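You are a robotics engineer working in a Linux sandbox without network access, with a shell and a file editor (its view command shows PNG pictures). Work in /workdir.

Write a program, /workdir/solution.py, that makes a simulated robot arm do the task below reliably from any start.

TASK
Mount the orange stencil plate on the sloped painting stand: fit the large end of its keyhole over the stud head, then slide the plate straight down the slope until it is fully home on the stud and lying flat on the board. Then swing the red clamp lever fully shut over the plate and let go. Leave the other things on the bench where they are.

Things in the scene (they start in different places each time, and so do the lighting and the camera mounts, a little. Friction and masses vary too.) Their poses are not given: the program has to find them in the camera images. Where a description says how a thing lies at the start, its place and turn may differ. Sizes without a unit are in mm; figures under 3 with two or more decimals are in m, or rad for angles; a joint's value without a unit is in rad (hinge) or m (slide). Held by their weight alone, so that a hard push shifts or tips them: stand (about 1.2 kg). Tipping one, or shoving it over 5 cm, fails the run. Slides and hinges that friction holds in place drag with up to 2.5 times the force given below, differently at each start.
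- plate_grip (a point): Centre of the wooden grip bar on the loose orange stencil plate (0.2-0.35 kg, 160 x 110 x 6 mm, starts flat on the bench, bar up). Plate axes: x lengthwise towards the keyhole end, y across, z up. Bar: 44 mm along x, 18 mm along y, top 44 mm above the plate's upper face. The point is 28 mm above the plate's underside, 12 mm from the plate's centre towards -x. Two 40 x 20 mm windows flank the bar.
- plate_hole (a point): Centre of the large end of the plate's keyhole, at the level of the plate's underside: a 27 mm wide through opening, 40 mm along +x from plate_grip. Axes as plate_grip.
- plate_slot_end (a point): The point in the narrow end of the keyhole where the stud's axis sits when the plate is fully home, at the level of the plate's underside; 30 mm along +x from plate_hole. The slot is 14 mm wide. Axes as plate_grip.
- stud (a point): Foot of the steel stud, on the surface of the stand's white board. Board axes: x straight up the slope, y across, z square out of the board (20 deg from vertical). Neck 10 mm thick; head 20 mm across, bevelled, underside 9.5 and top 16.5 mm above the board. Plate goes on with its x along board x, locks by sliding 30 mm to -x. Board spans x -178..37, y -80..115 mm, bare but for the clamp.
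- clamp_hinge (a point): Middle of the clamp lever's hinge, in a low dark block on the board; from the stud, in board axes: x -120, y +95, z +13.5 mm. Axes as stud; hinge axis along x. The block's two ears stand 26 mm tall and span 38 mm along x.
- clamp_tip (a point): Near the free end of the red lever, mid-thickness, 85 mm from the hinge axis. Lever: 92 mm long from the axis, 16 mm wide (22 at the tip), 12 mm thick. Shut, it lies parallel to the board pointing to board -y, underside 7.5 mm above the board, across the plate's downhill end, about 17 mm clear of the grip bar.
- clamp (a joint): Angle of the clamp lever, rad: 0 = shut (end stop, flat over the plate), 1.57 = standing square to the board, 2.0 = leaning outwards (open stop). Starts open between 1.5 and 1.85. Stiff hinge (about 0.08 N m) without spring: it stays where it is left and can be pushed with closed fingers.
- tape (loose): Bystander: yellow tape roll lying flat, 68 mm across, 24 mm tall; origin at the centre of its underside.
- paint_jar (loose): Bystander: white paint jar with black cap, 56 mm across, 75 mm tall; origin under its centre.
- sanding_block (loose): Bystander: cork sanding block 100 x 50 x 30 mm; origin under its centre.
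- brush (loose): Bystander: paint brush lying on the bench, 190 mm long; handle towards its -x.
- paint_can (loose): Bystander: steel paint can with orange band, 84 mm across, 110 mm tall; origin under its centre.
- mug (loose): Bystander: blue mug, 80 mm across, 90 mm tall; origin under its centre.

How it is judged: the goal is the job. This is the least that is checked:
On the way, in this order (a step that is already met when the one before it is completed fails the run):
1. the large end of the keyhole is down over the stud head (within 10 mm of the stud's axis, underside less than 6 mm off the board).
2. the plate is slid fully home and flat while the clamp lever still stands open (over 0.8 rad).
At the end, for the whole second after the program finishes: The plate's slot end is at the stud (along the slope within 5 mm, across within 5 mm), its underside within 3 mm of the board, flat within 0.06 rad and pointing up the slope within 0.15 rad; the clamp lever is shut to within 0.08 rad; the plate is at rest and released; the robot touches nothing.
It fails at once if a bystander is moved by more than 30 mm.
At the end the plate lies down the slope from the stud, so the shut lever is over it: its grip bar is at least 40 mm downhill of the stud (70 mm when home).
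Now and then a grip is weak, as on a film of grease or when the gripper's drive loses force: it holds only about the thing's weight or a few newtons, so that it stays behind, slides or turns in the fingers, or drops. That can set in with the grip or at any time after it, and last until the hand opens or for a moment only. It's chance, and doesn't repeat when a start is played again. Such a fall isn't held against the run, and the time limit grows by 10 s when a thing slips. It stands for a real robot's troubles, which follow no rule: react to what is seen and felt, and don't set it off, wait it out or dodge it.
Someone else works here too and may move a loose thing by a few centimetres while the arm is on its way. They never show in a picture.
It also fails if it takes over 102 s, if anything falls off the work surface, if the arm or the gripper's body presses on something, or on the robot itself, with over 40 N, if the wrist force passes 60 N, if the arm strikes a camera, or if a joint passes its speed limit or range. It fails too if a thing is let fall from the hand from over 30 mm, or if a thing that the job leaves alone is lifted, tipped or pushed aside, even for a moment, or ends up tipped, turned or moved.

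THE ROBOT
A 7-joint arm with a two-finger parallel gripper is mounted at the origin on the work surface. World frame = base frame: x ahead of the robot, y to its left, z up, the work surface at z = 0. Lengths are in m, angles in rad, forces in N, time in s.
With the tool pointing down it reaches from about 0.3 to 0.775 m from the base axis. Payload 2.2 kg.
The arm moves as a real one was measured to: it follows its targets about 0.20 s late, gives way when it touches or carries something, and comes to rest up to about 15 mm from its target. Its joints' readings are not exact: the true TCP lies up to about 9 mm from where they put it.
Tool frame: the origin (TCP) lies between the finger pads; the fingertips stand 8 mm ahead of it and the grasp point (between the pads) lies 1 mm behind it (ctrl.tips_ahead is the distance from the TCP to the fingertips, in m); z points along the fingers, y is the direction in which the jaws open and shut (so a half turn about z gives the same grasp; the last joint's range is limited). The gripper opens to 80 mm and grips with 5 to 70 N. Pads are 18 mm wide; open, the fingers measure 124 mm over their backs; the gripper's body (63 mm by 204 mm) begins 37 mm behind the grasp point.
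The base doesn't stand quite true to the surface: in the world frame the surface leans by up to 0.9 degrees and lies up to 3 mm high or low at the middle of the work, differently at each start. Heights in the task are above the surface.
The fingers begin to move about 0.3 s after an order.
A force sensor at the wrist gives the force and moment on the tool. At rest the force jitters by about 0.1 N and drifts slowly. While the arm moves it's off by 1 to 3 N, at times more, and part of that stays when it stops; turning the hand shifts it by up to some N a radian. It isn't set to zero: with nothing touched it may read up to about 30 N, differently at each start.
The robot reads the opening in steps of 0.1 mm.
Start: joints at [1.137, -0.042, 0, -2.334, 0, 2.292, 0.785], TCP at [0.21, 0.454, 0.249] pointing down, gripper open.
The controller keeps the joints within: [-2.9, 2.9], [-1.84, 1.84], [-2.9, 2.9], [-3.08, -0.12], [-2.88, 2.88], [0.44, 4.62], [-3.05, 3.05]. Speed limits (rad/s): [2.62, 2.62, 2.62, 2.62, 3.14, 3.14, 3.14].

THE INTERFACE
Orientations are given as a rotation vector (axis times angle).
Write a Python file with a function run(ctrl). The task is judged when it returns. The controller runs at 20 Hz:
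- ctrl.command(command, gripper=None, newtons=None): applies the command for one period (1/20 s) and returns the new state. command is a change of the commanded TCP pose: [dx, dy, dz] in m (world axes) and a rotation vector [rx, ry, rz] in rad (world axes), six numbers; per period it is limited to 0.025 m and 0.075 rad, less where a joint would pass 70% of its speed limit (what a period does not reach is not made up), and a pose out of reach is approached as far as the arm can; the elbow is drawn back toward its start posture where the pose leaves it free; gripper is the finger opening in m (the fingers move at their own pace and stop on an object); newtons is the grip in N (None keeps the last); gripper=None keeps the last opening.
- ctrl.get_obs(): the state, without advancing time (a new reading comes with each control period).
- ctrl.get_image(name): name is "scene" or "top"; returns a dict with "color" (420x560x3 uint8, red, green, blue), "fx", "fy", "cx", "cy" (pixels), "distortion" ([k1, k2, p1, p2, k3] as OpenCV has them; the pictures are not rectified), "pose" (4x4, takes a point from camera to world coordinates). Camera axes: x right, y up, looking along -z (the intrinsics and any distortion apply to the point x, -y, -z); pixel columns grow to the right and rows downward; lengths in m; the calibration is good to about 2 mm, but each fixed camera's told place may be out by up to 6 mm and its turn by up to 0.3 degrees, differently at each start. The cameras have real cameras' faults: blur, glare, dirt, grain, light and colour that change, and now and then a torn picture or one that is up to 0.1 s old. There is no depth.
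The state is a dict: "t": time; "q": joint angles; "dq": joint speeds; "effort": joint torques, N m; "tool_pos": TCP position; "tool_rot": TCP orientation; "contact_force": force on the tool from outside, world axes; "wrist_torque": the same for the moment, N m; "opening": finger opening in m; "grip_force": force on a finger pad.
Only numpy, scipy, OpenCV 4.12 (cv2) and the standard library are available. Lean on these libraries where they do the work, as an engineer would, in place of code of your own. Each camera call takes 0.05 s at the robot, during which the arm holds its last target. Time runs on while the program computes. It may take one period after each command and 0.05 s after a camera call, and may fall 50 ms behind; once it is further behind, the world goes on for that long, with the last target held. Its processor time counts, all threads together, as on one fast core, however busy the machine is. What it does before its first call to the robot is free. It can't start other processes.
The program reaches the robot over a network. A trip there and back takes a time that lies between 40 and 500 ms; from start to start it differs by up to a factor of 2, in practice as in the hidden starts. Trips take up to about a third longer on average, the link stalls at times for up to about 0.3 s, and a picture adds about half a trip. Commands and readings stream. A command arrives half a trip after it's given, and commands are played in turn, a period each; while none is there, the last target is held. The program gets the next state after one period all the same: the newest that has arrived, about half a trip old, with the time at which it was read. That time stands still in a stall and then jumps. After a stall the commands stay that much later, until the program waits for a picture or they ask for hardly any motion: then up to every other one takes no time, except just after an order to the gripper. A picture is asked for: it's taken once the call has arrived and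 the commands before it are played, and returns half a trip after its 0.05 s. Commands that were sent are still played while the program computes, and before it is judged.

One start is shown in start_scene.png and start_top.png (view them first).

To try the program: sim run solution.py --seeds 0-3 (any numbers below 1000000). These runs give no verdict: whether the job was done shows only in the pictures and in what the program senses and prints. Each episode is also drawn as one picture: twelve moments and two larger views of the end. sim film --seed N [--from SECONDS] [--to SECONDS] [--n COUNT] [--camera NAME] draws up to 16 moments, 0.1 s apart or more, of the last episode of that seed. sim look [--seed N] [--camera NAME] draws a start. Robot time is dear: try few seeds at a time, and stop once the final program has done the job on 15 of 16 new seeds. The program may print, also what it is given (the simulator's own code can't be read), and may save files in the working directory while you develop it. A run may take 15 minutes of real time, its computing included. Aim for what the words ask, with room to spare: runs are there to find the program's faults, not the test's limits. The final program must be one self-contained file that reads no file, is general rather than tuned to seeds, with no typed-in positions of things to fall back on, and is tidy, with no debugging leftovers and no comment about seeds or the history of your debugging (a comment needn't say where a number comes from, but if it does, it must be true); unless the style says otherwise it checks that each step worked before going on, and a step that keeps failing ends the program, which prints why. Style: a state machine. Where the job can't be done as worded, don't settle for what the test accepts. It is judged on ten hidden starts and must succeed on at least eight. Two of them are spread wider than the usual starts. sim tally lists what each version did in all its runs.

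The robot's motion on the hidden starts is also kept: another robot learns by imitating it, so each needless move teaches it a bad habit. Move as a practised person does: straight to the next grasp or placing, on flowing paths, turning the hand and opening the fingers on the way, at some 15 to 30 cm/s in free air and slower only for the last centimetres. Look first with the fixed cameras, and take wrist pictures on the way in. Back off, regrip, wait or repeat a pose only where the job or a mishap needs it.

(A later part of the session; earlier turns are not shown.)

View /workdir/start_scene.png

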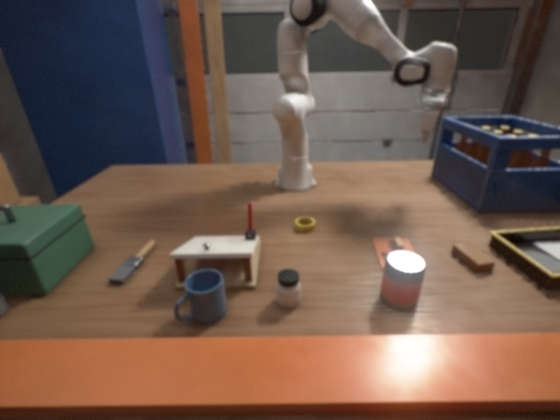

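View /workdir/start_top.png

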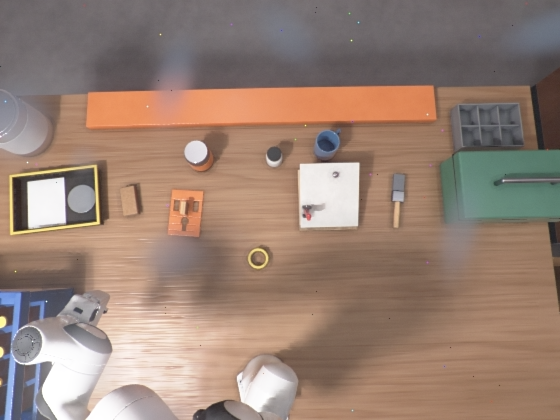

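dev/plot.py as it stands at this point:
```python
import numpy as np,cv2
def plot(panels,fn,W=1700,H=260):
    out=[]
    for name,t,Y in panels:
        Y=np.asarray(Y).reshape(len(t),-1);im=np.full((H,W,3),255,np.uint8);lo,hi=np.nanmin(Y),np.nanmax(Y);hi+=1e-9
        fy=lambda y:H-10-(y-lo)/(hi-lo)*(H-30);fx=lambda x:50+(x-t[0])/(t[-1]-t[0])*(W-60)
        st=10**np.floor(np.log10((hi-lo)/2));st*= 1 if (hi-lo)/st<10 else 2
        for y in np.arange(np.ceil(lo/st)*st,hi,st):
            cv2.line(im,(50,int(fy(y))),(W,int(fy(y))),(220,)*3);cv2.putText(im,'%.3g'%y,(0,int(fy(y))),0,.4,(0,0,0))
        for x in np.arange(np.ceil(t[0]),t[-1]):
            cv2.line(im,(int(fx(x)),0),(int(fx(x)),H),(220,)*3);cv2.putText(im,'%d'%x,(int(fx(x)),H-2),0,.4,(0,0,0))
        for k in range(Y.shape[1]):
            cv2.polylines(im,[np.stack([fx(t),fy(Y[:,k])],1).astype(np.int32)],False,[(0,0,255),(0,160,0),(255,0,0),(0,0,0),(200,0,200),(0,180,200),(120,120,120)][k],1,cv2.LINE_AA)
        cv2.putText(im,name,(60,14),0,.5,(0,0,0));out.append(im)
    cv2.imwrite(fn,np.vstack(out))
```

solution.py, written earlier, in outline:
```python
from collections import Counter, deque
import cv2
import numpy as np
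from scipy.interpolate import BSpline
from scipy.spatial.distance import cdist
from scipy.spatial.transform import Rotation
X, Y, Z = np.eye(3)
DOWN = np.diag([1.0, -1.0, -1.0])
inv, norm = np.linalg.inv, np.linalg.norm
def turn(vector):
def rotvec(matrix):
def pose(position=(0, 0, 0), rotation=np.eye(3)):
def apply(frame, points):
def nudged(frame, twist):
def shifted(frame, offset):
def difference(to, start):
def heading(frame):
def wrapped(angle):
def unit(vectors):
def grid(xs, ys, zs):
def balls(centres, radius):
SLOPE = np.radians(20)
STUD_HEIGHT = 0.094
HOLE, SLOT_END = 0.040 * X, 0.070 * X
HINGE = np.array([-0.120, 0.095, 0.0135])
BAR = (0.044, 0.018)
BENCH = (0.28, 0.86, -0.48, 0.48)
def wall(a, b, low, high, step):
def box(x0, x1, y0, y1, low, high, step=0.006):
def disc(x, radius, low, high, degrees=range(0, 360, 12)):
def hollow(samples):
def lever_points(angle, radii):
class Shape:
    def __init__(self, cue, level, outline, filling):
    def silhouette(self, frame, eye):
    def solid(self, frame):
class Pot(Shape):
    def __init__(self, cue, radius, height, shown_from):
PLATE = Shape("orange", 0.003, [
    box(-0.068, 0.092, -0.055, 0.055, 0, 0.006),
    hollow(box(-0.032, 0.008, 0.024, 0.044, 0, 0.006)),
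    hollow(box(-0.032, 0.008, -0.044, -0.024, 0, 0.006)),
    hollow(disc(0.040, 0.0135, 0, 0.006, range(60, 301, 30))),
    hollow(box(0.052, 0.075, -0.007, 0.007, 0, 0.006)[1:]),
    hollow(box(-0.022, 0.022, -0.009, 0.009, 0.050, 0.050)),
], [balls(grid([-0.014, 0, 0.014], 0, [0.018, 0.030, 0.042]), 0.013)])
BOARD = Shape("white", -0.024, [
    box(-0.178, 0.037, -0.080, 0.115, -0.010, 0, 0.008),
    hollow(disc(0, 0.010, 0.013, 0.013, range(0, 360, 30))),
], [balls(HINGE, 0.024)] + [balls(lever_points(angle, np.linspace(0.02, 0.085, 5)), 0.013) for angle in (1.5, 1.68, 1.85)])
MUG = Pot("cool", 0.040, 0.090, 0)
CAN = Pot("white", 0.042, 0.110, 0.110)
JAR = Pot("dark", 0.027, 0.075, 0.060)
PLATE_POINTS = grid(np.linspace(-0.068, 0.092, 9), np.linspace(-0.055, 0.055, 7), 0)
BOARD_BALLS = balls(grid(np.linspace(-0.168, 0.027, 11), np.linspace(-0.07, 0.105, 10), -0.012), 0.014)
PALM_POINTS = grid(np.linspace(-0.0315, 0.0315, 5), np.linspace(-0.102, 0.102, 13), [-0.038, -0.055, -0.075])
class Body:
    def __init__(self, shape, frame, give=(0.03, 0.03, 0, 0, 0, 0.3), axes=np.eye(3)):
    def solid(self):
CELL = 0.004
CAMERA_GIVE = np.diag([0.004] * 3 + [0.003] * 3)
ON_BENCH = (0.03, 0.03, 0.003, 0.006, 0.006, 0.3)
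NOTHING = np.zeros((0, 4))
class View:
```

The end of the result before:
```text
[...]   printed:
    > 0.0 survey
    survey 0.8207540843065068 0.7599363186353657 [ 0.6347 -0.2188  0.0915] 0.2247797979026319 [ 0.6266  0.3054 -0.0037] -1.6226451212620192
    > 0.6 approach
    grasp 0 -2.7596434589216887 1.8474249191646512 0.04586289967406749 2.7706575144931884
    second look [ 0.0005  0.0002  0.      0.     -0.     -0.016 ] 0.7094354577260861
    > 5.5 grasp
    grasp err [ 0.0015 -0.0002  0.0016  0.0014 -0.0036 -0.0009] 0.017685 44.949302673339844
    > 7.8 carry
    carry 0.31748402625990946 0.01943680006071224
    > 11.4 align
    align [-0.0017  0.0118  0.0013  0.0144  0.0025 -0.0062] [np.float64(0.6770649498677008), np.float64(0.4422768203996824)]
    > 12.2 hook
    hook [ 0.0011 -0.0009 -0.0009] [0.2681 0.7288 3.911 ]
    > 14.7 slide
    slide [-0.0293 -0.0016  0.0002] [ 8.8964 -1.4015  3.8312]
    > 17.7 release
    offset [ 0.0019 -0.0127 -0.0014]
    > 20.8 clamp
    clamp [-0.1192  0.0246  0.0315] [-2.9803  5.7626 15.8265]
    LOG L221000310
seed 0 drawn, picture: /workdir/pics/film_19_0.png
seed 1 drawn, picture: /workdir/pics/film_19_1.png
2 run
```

```bash
cd /workdir; cat > dev/show.py <<'E'
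import pickle,sys;sys.path[:0]=['dev','.']
from plot import *;from solution import *
def load(s): return pickle.load(open('data/run_%s.pkl'%s,'rb'))
def trace(s):
    L=load(s);S=L['steps'];B=L['end']['board'];t=np.array([x[3]['t'] for x in S])+np.arange(len(S))*1e-5;R=B[:3,:3]
    tool=np.array([pose(x[3]['tool_pos'],turn(x[3]['tool_rot'])) for x in S]);goal=np.array([x[0] for x in S])
    d=np.array([difference(tool[i],goal[max(0,i-10)]) for i in range(len(S))]);g=lambda k:np.array([x[3][k] for x in S])
    print(L['ev'])
    return [('%s tcp in board'%s,t,(apply(inv(B),tool[:,:3,3])*1e3).clip(-130,160)),('err',t,(d[:,:3]@R*1e3).clip(-12,12)),('rot err deg',t,(d[:,3:]@R*57).clip(-3,3)),('F',t,(g('contact_force')-[x[4] for x in S]).clip(-25,25)@R),('open,grip',t,np.c_[g('opening')*1e3,g('grip_force')])]
def pics(s,first=0):
    L=load(s);out=[];E=L['end']
    for n,shot,obs,k,snap in L['pics'][first:]:
        v=View(shot,E['cameras'].get(n));c=v.project((np.array([obs['tool_pos']*[1,1,.5] if k else E['plate'][:3,3]])))[0][0].astype(int)
        x0,y0=np.clip(c[0]-65,0,430),np.clip(c[1]-60,0,310);im=cv2.resize(shot['color'][y0:y0+110,x0:x0+130,::-1],None,fx=3.6,fy=3.6,interpolation=cv2.INTER_CUBIC)
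        cv2.putText(im,'%s %.1f'%(s,obs['t']),(4,16),0,.6,(0,255,0),2);out.append(im)
    return out
def tile(out,fn,n=4):
    out=out+[out[0]*0]*(-len(out)%n);cv2.imwrite(fn,np.vstack([np.hstack(out[i:i+n]) for i in range(0,len(out),n)]))
if __name__=='__main__':
    plot(sum([trace(s) for s in sys.argv[1:]],[]),'dev/p.png',W=1900,H=200)
    tile(sum([pics(s,2) for s in sys.argv[1:]],[]),'dev/q.png')
E
python dev/show.py 0 1
```

View /workdir/dev/p.png

View /workdir/dev/q.png

```text
[('survey', 0, 0.0), ('approach', 0, 0.6417), ('grasp', 67, 5.3417), ('carry', 115, 7.75), ('align', 162, 10.1), ('hook', 162, 10.9417), ('slide', 209, 13.2917), ('release', 255, 15.6), ('clamp', 303, 18.7917)]
[('survey', 0, 0.0), ('approach', 0, 0.6167), ('grasp', 69, 5.45), ('carry', 117, 7.85), ('align', 188, 11.4), ('hook', 188, 12.2333), ('slide', 238, 14.7333), ('release', 297, 17.6833), ('clamp', 344, 20.8083)]
```

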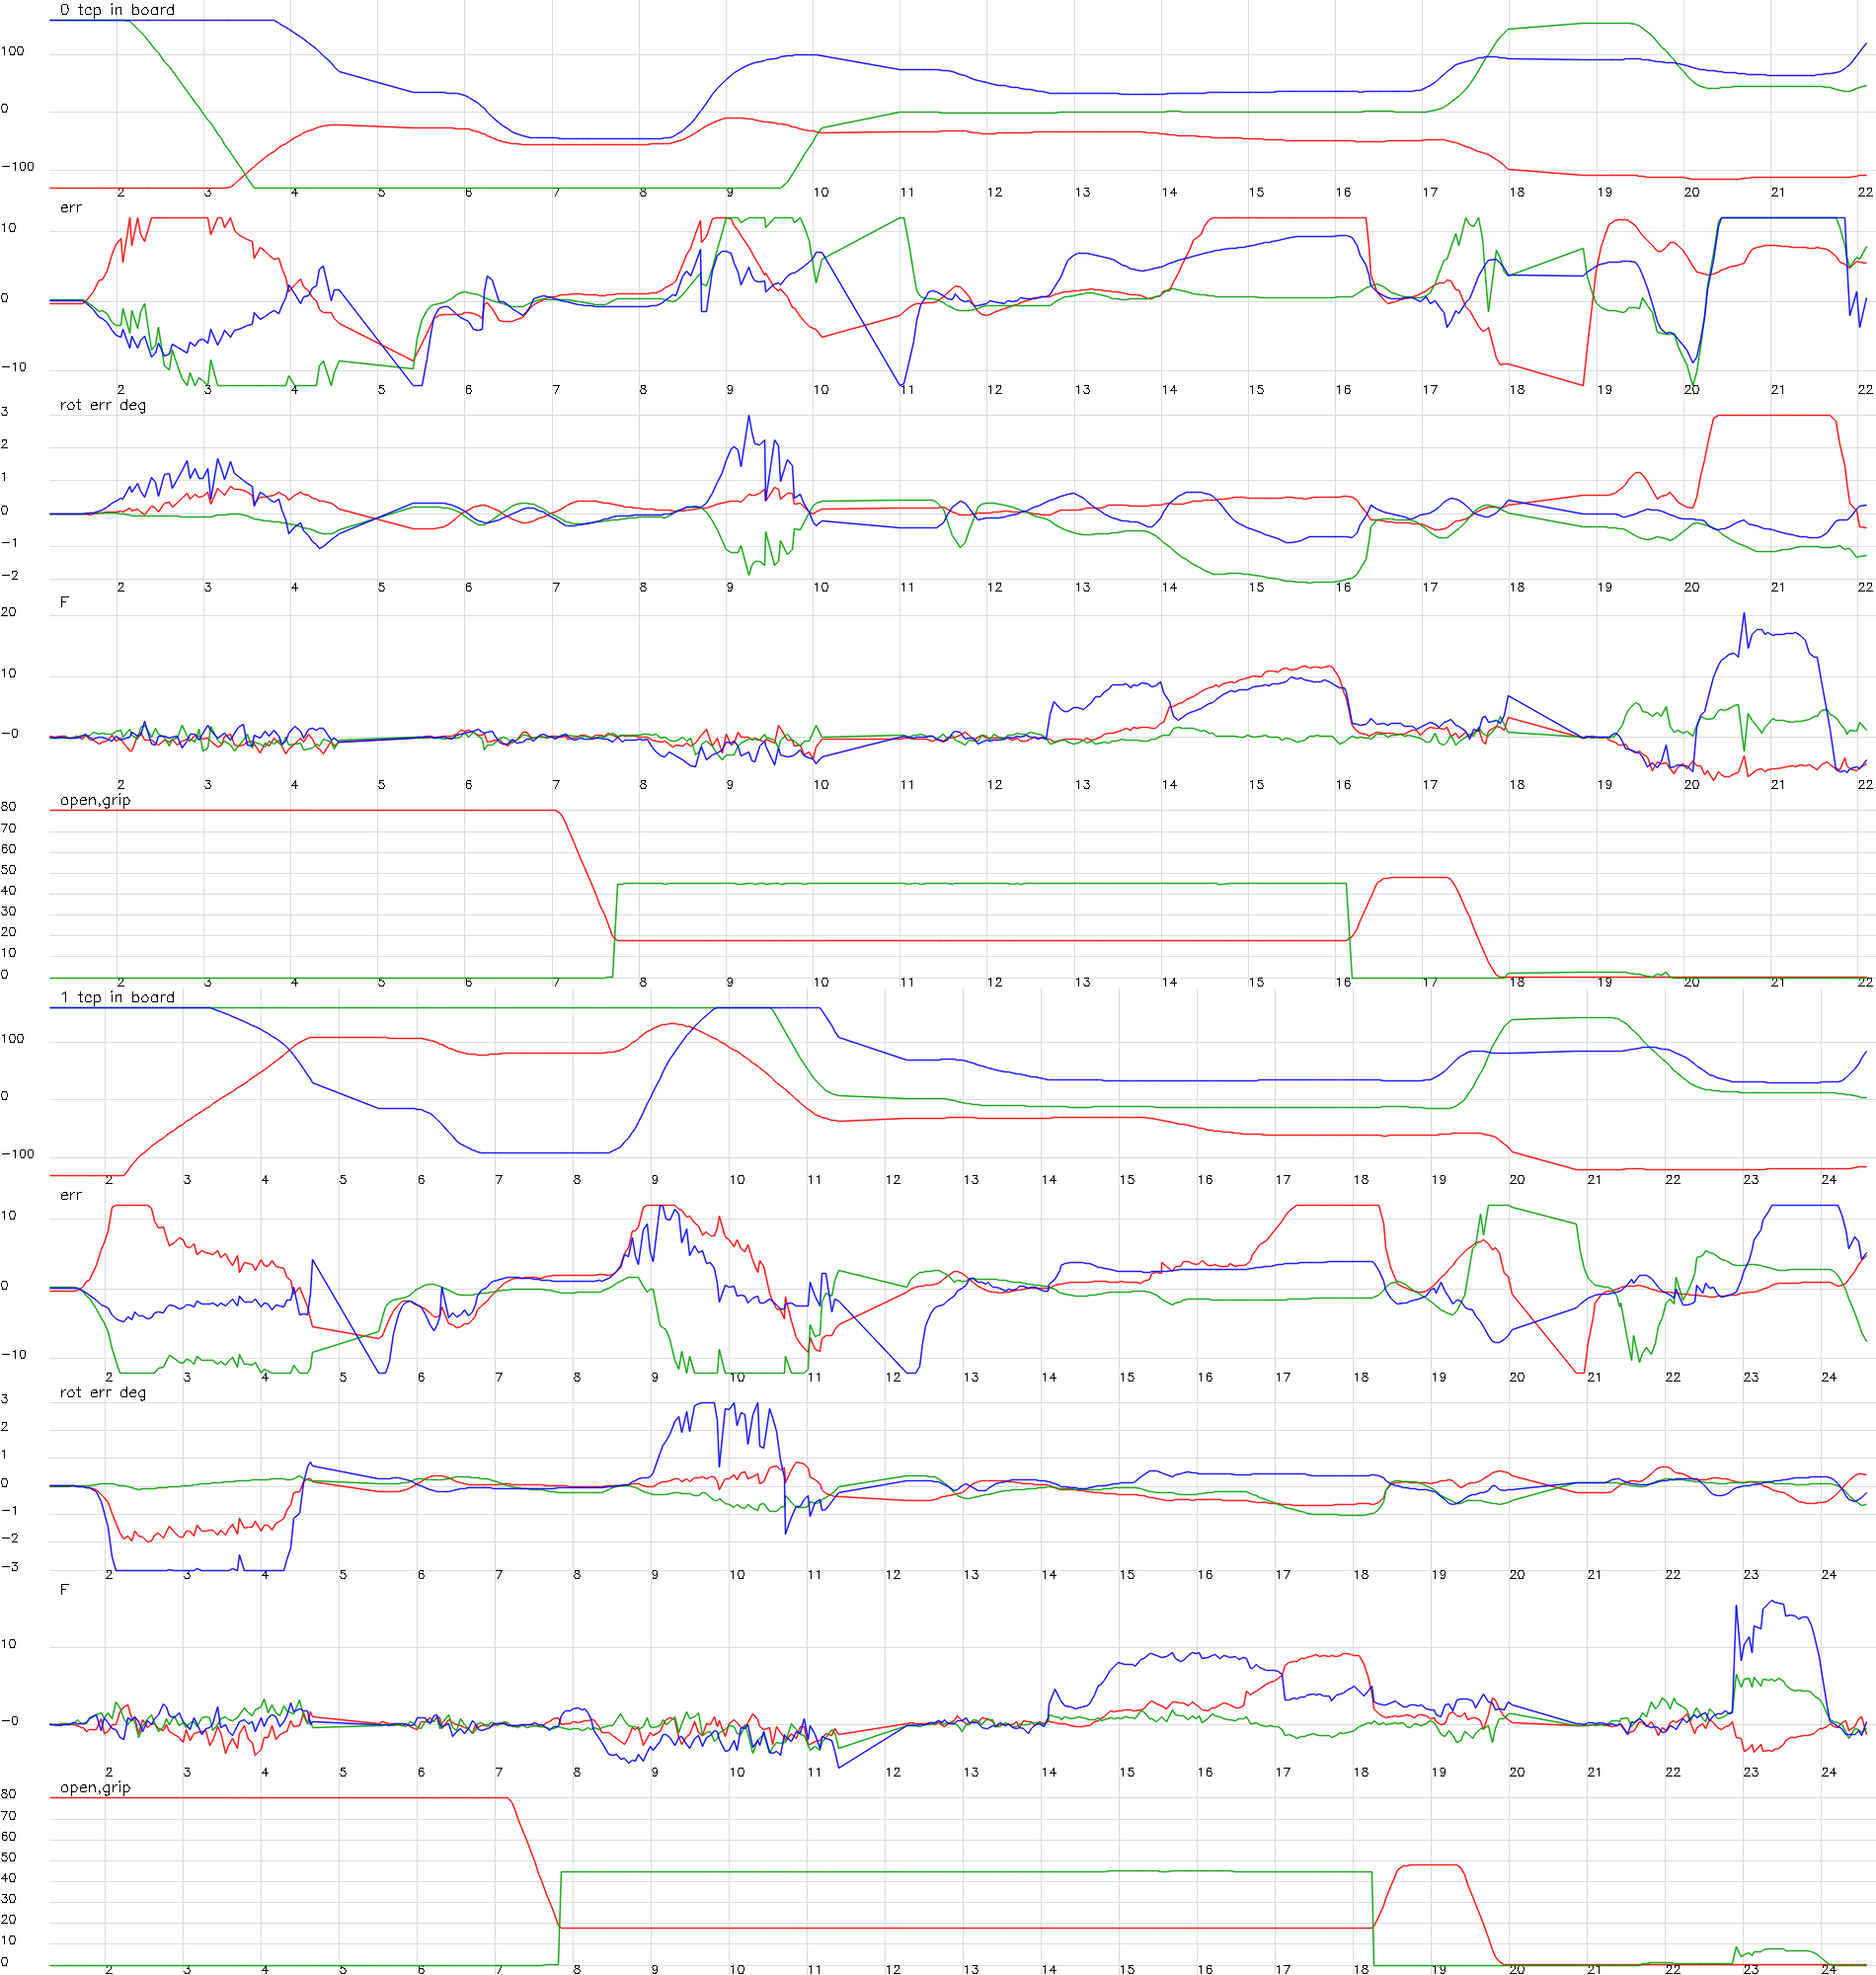

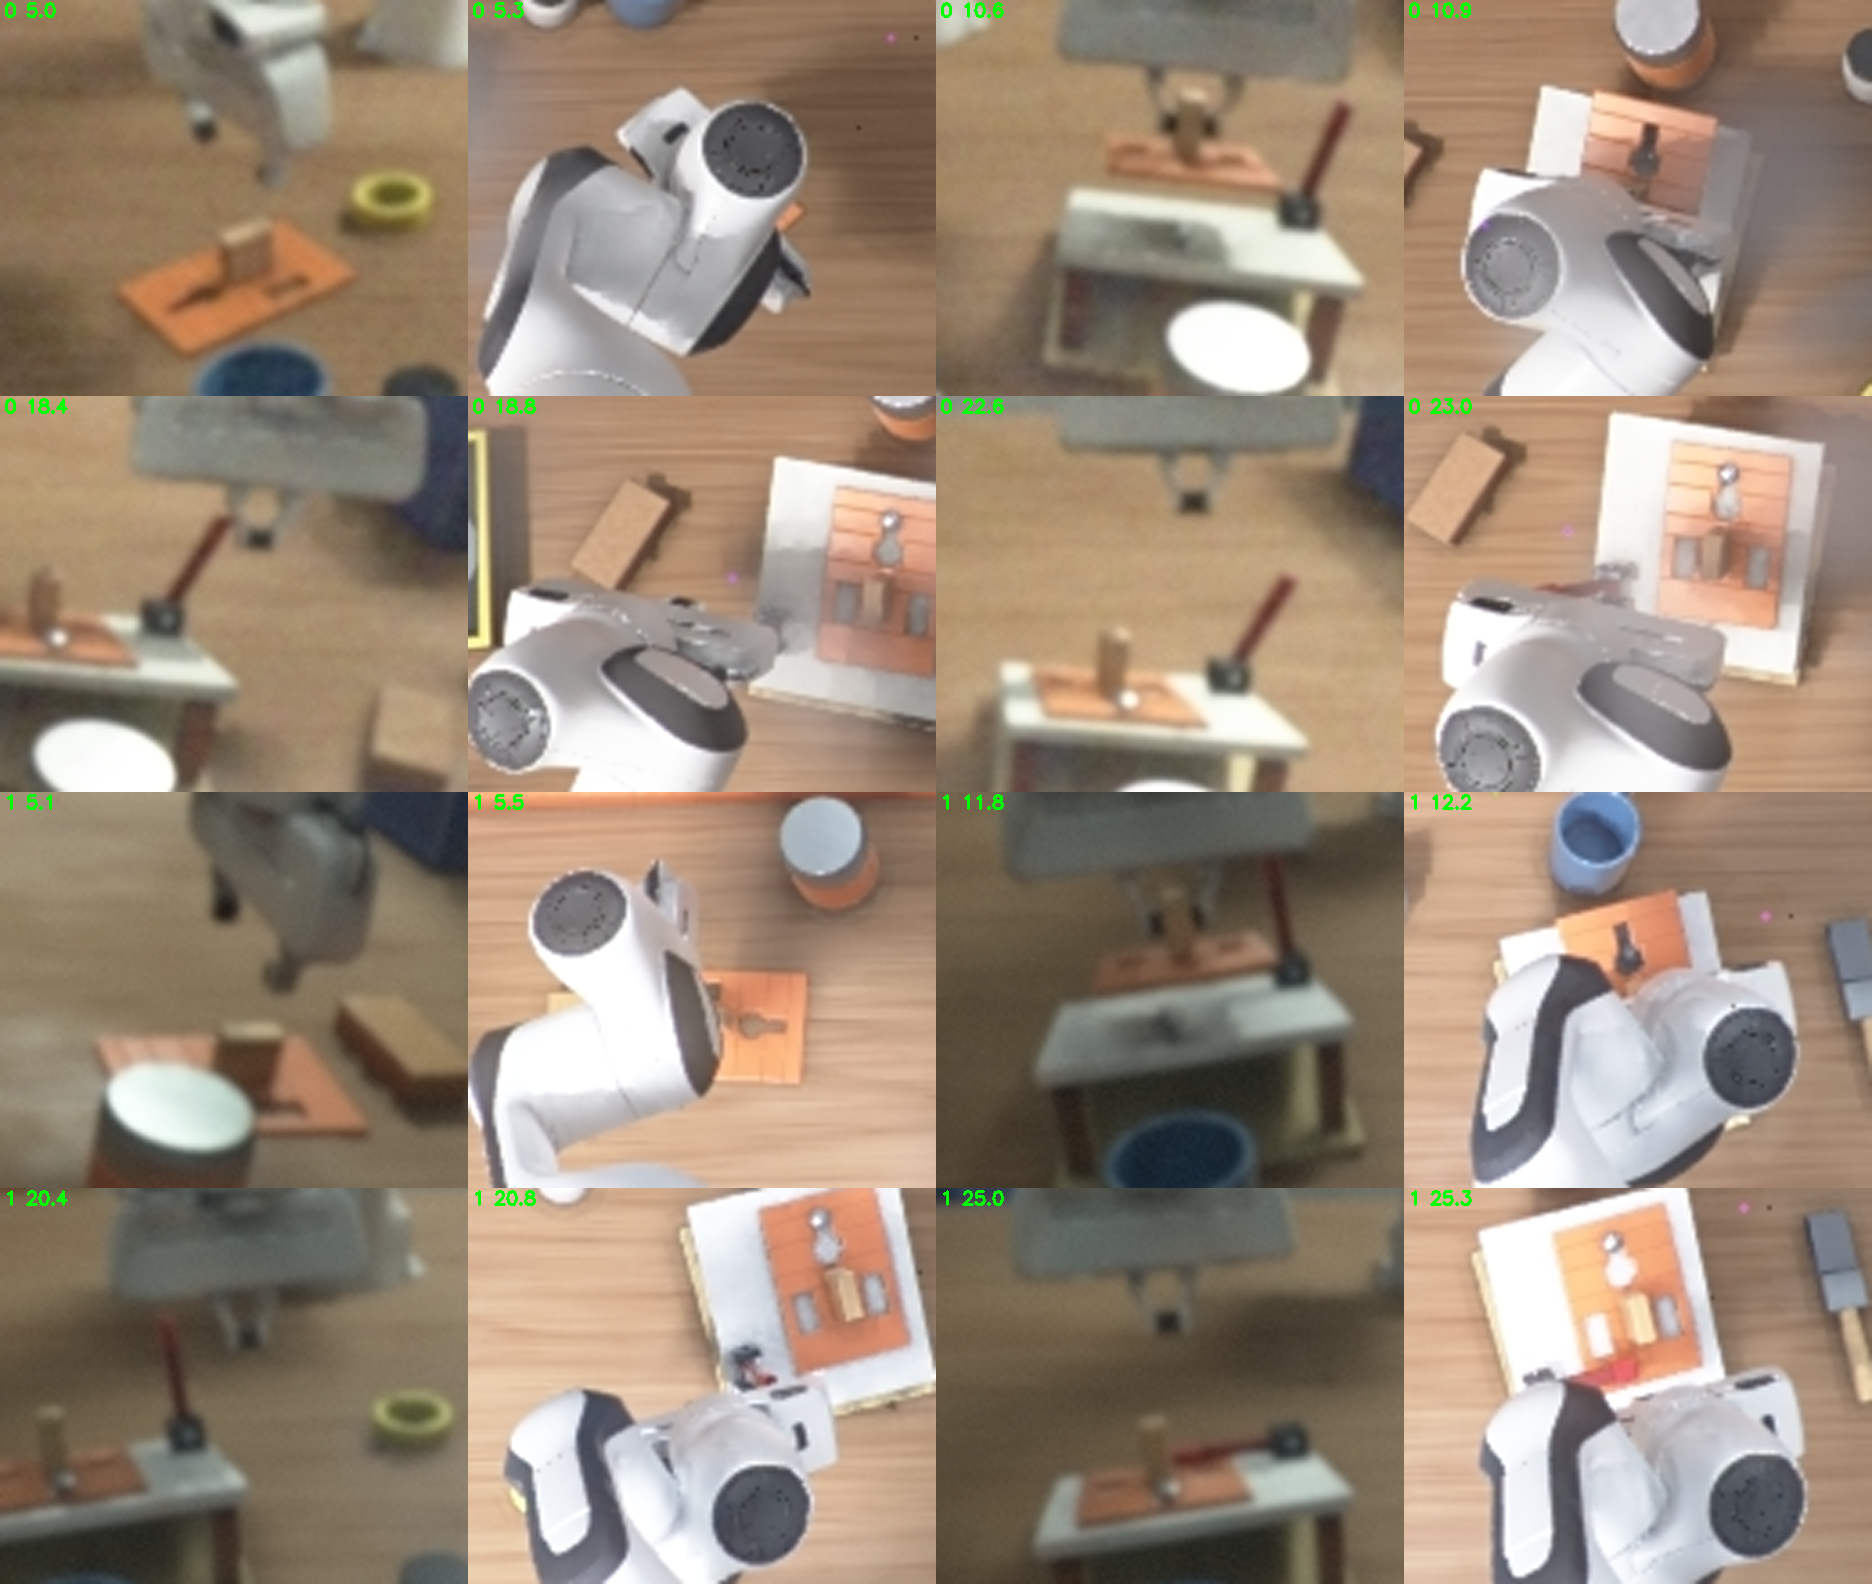

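```bash
cd /workdir; cat > dev/cap.py <<'E'
import sys;sys.path[:0]=['dev','.']
from show import *
out=[]
for h in (.08,.09,.1,.11):
 for r in (.030,):
  CAP=Shape('dark',0,[disc(0,r,0,0)],[NOTHING]);print(h,r)
  for s in sys.argv[1:]:
    L=load(s);E=L['end'];row=[]
    for n,shot,obs,k,snap in L['pics']:
        if n!='top':continue
        v=View(shot,E['cameras'][n]);T=pose(obs['tool_pos'],turn(obs['tool_rot']))@pose(-(.2096+h)*Z,DOWN)
        b=Body(CAP,T,(.02,.02,0,0,0,0));fit([b],[v],NOTHING,(7,5,3,2,1.5));row.append('%s %.2f'%((difference(b.frame,T)[:2]*1e3).round(1),quality(b,[v],NOTHING)))
        if h==.09:
            P=v.project(CAP.silhouette(b.frame,v.eye)[0])[0];c=np.clip(P.mean(0).astype(int)-30,0,[500,360]);im=cv2.resize(shot['color'][c[1]:c[1]+60,c[0]:c[0]+60,::-1],None,fx=5,fy=5,interpolation=cv2.INTER_CUBIC)
            for u in P:cv2.circle(im,tuple(((u-c+.5)*5).astype(int)),1,(0,255,0),-1)
            out.append(im)
    print('  ',s,row)
tile(out,'dev/q.png',5)
E
python dev/cap.py 0 1
```

View /workdir/dev/q.png

```text
0.08 0.03
   0 ['[ 1.3 -2.6] 0.25', '[-5.2  3.7] 0.50', '[ 2.5 -1.6] 0.39', '[ 3.2 -1.7] 0.40', '[4.5 1.1] 0.39']
   1 ['[ 0.1 -1.3] 0.31', '[-6.6 -2.3] 0.65', '[-1.8  3.8] 0.45', '[0.7 0.5] 0.39', '[0.2 3. ] 0.42']
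0.09 0.03
   0 ['[ 2.2 -8.8] 0.24', '[-7.4  4.5] 0.57', '[ 3.9 -5.1] 0.41', '[ 6.3 -6.8] 0.41', '[ 8.5 -2.1] 0.41']
   1 ['[ 1.2 -7.1] 0.28', '[-9.8 -5.6] 0.66', '[-0.6  6.9] 0.50', '[3.6 2.2] 0.40', '[2.9 6. ] 0.44']
0.1 0.03
   0 ['[3.8 1.5] 0.04', '[-9.7  5.2] 0.65', '[ 5.2 -8.6] 0.43', '[  9.5 -11.8] 0.44', '[12.5 -5.3] 0.43']
   1 ['[  2.6 -13. ] 0.26', '[-13.   -8.7] 0.67', '[ 0.7 10. ] 0.56', '[6.5 4. ] 0.43', '[5.6 9. ] 0.47']
0.11 0.03
   0 ['[ 5.9 -4.6] 0.05', '[-11.9   5.9] 0.68', '[  6.5 -12. ] 0.47', '[ 12.7 -16.7] 0.48', '[16.4 -8.6] 0.47']
   1 ['[-0.6 -1.2] 0.10', '[-16.1 -12.2] 0.67', '[ 2.1 13. ] 0.62', '[9.3 5.8] 0.46', '[ 8.3 12. ] 0.50']
```

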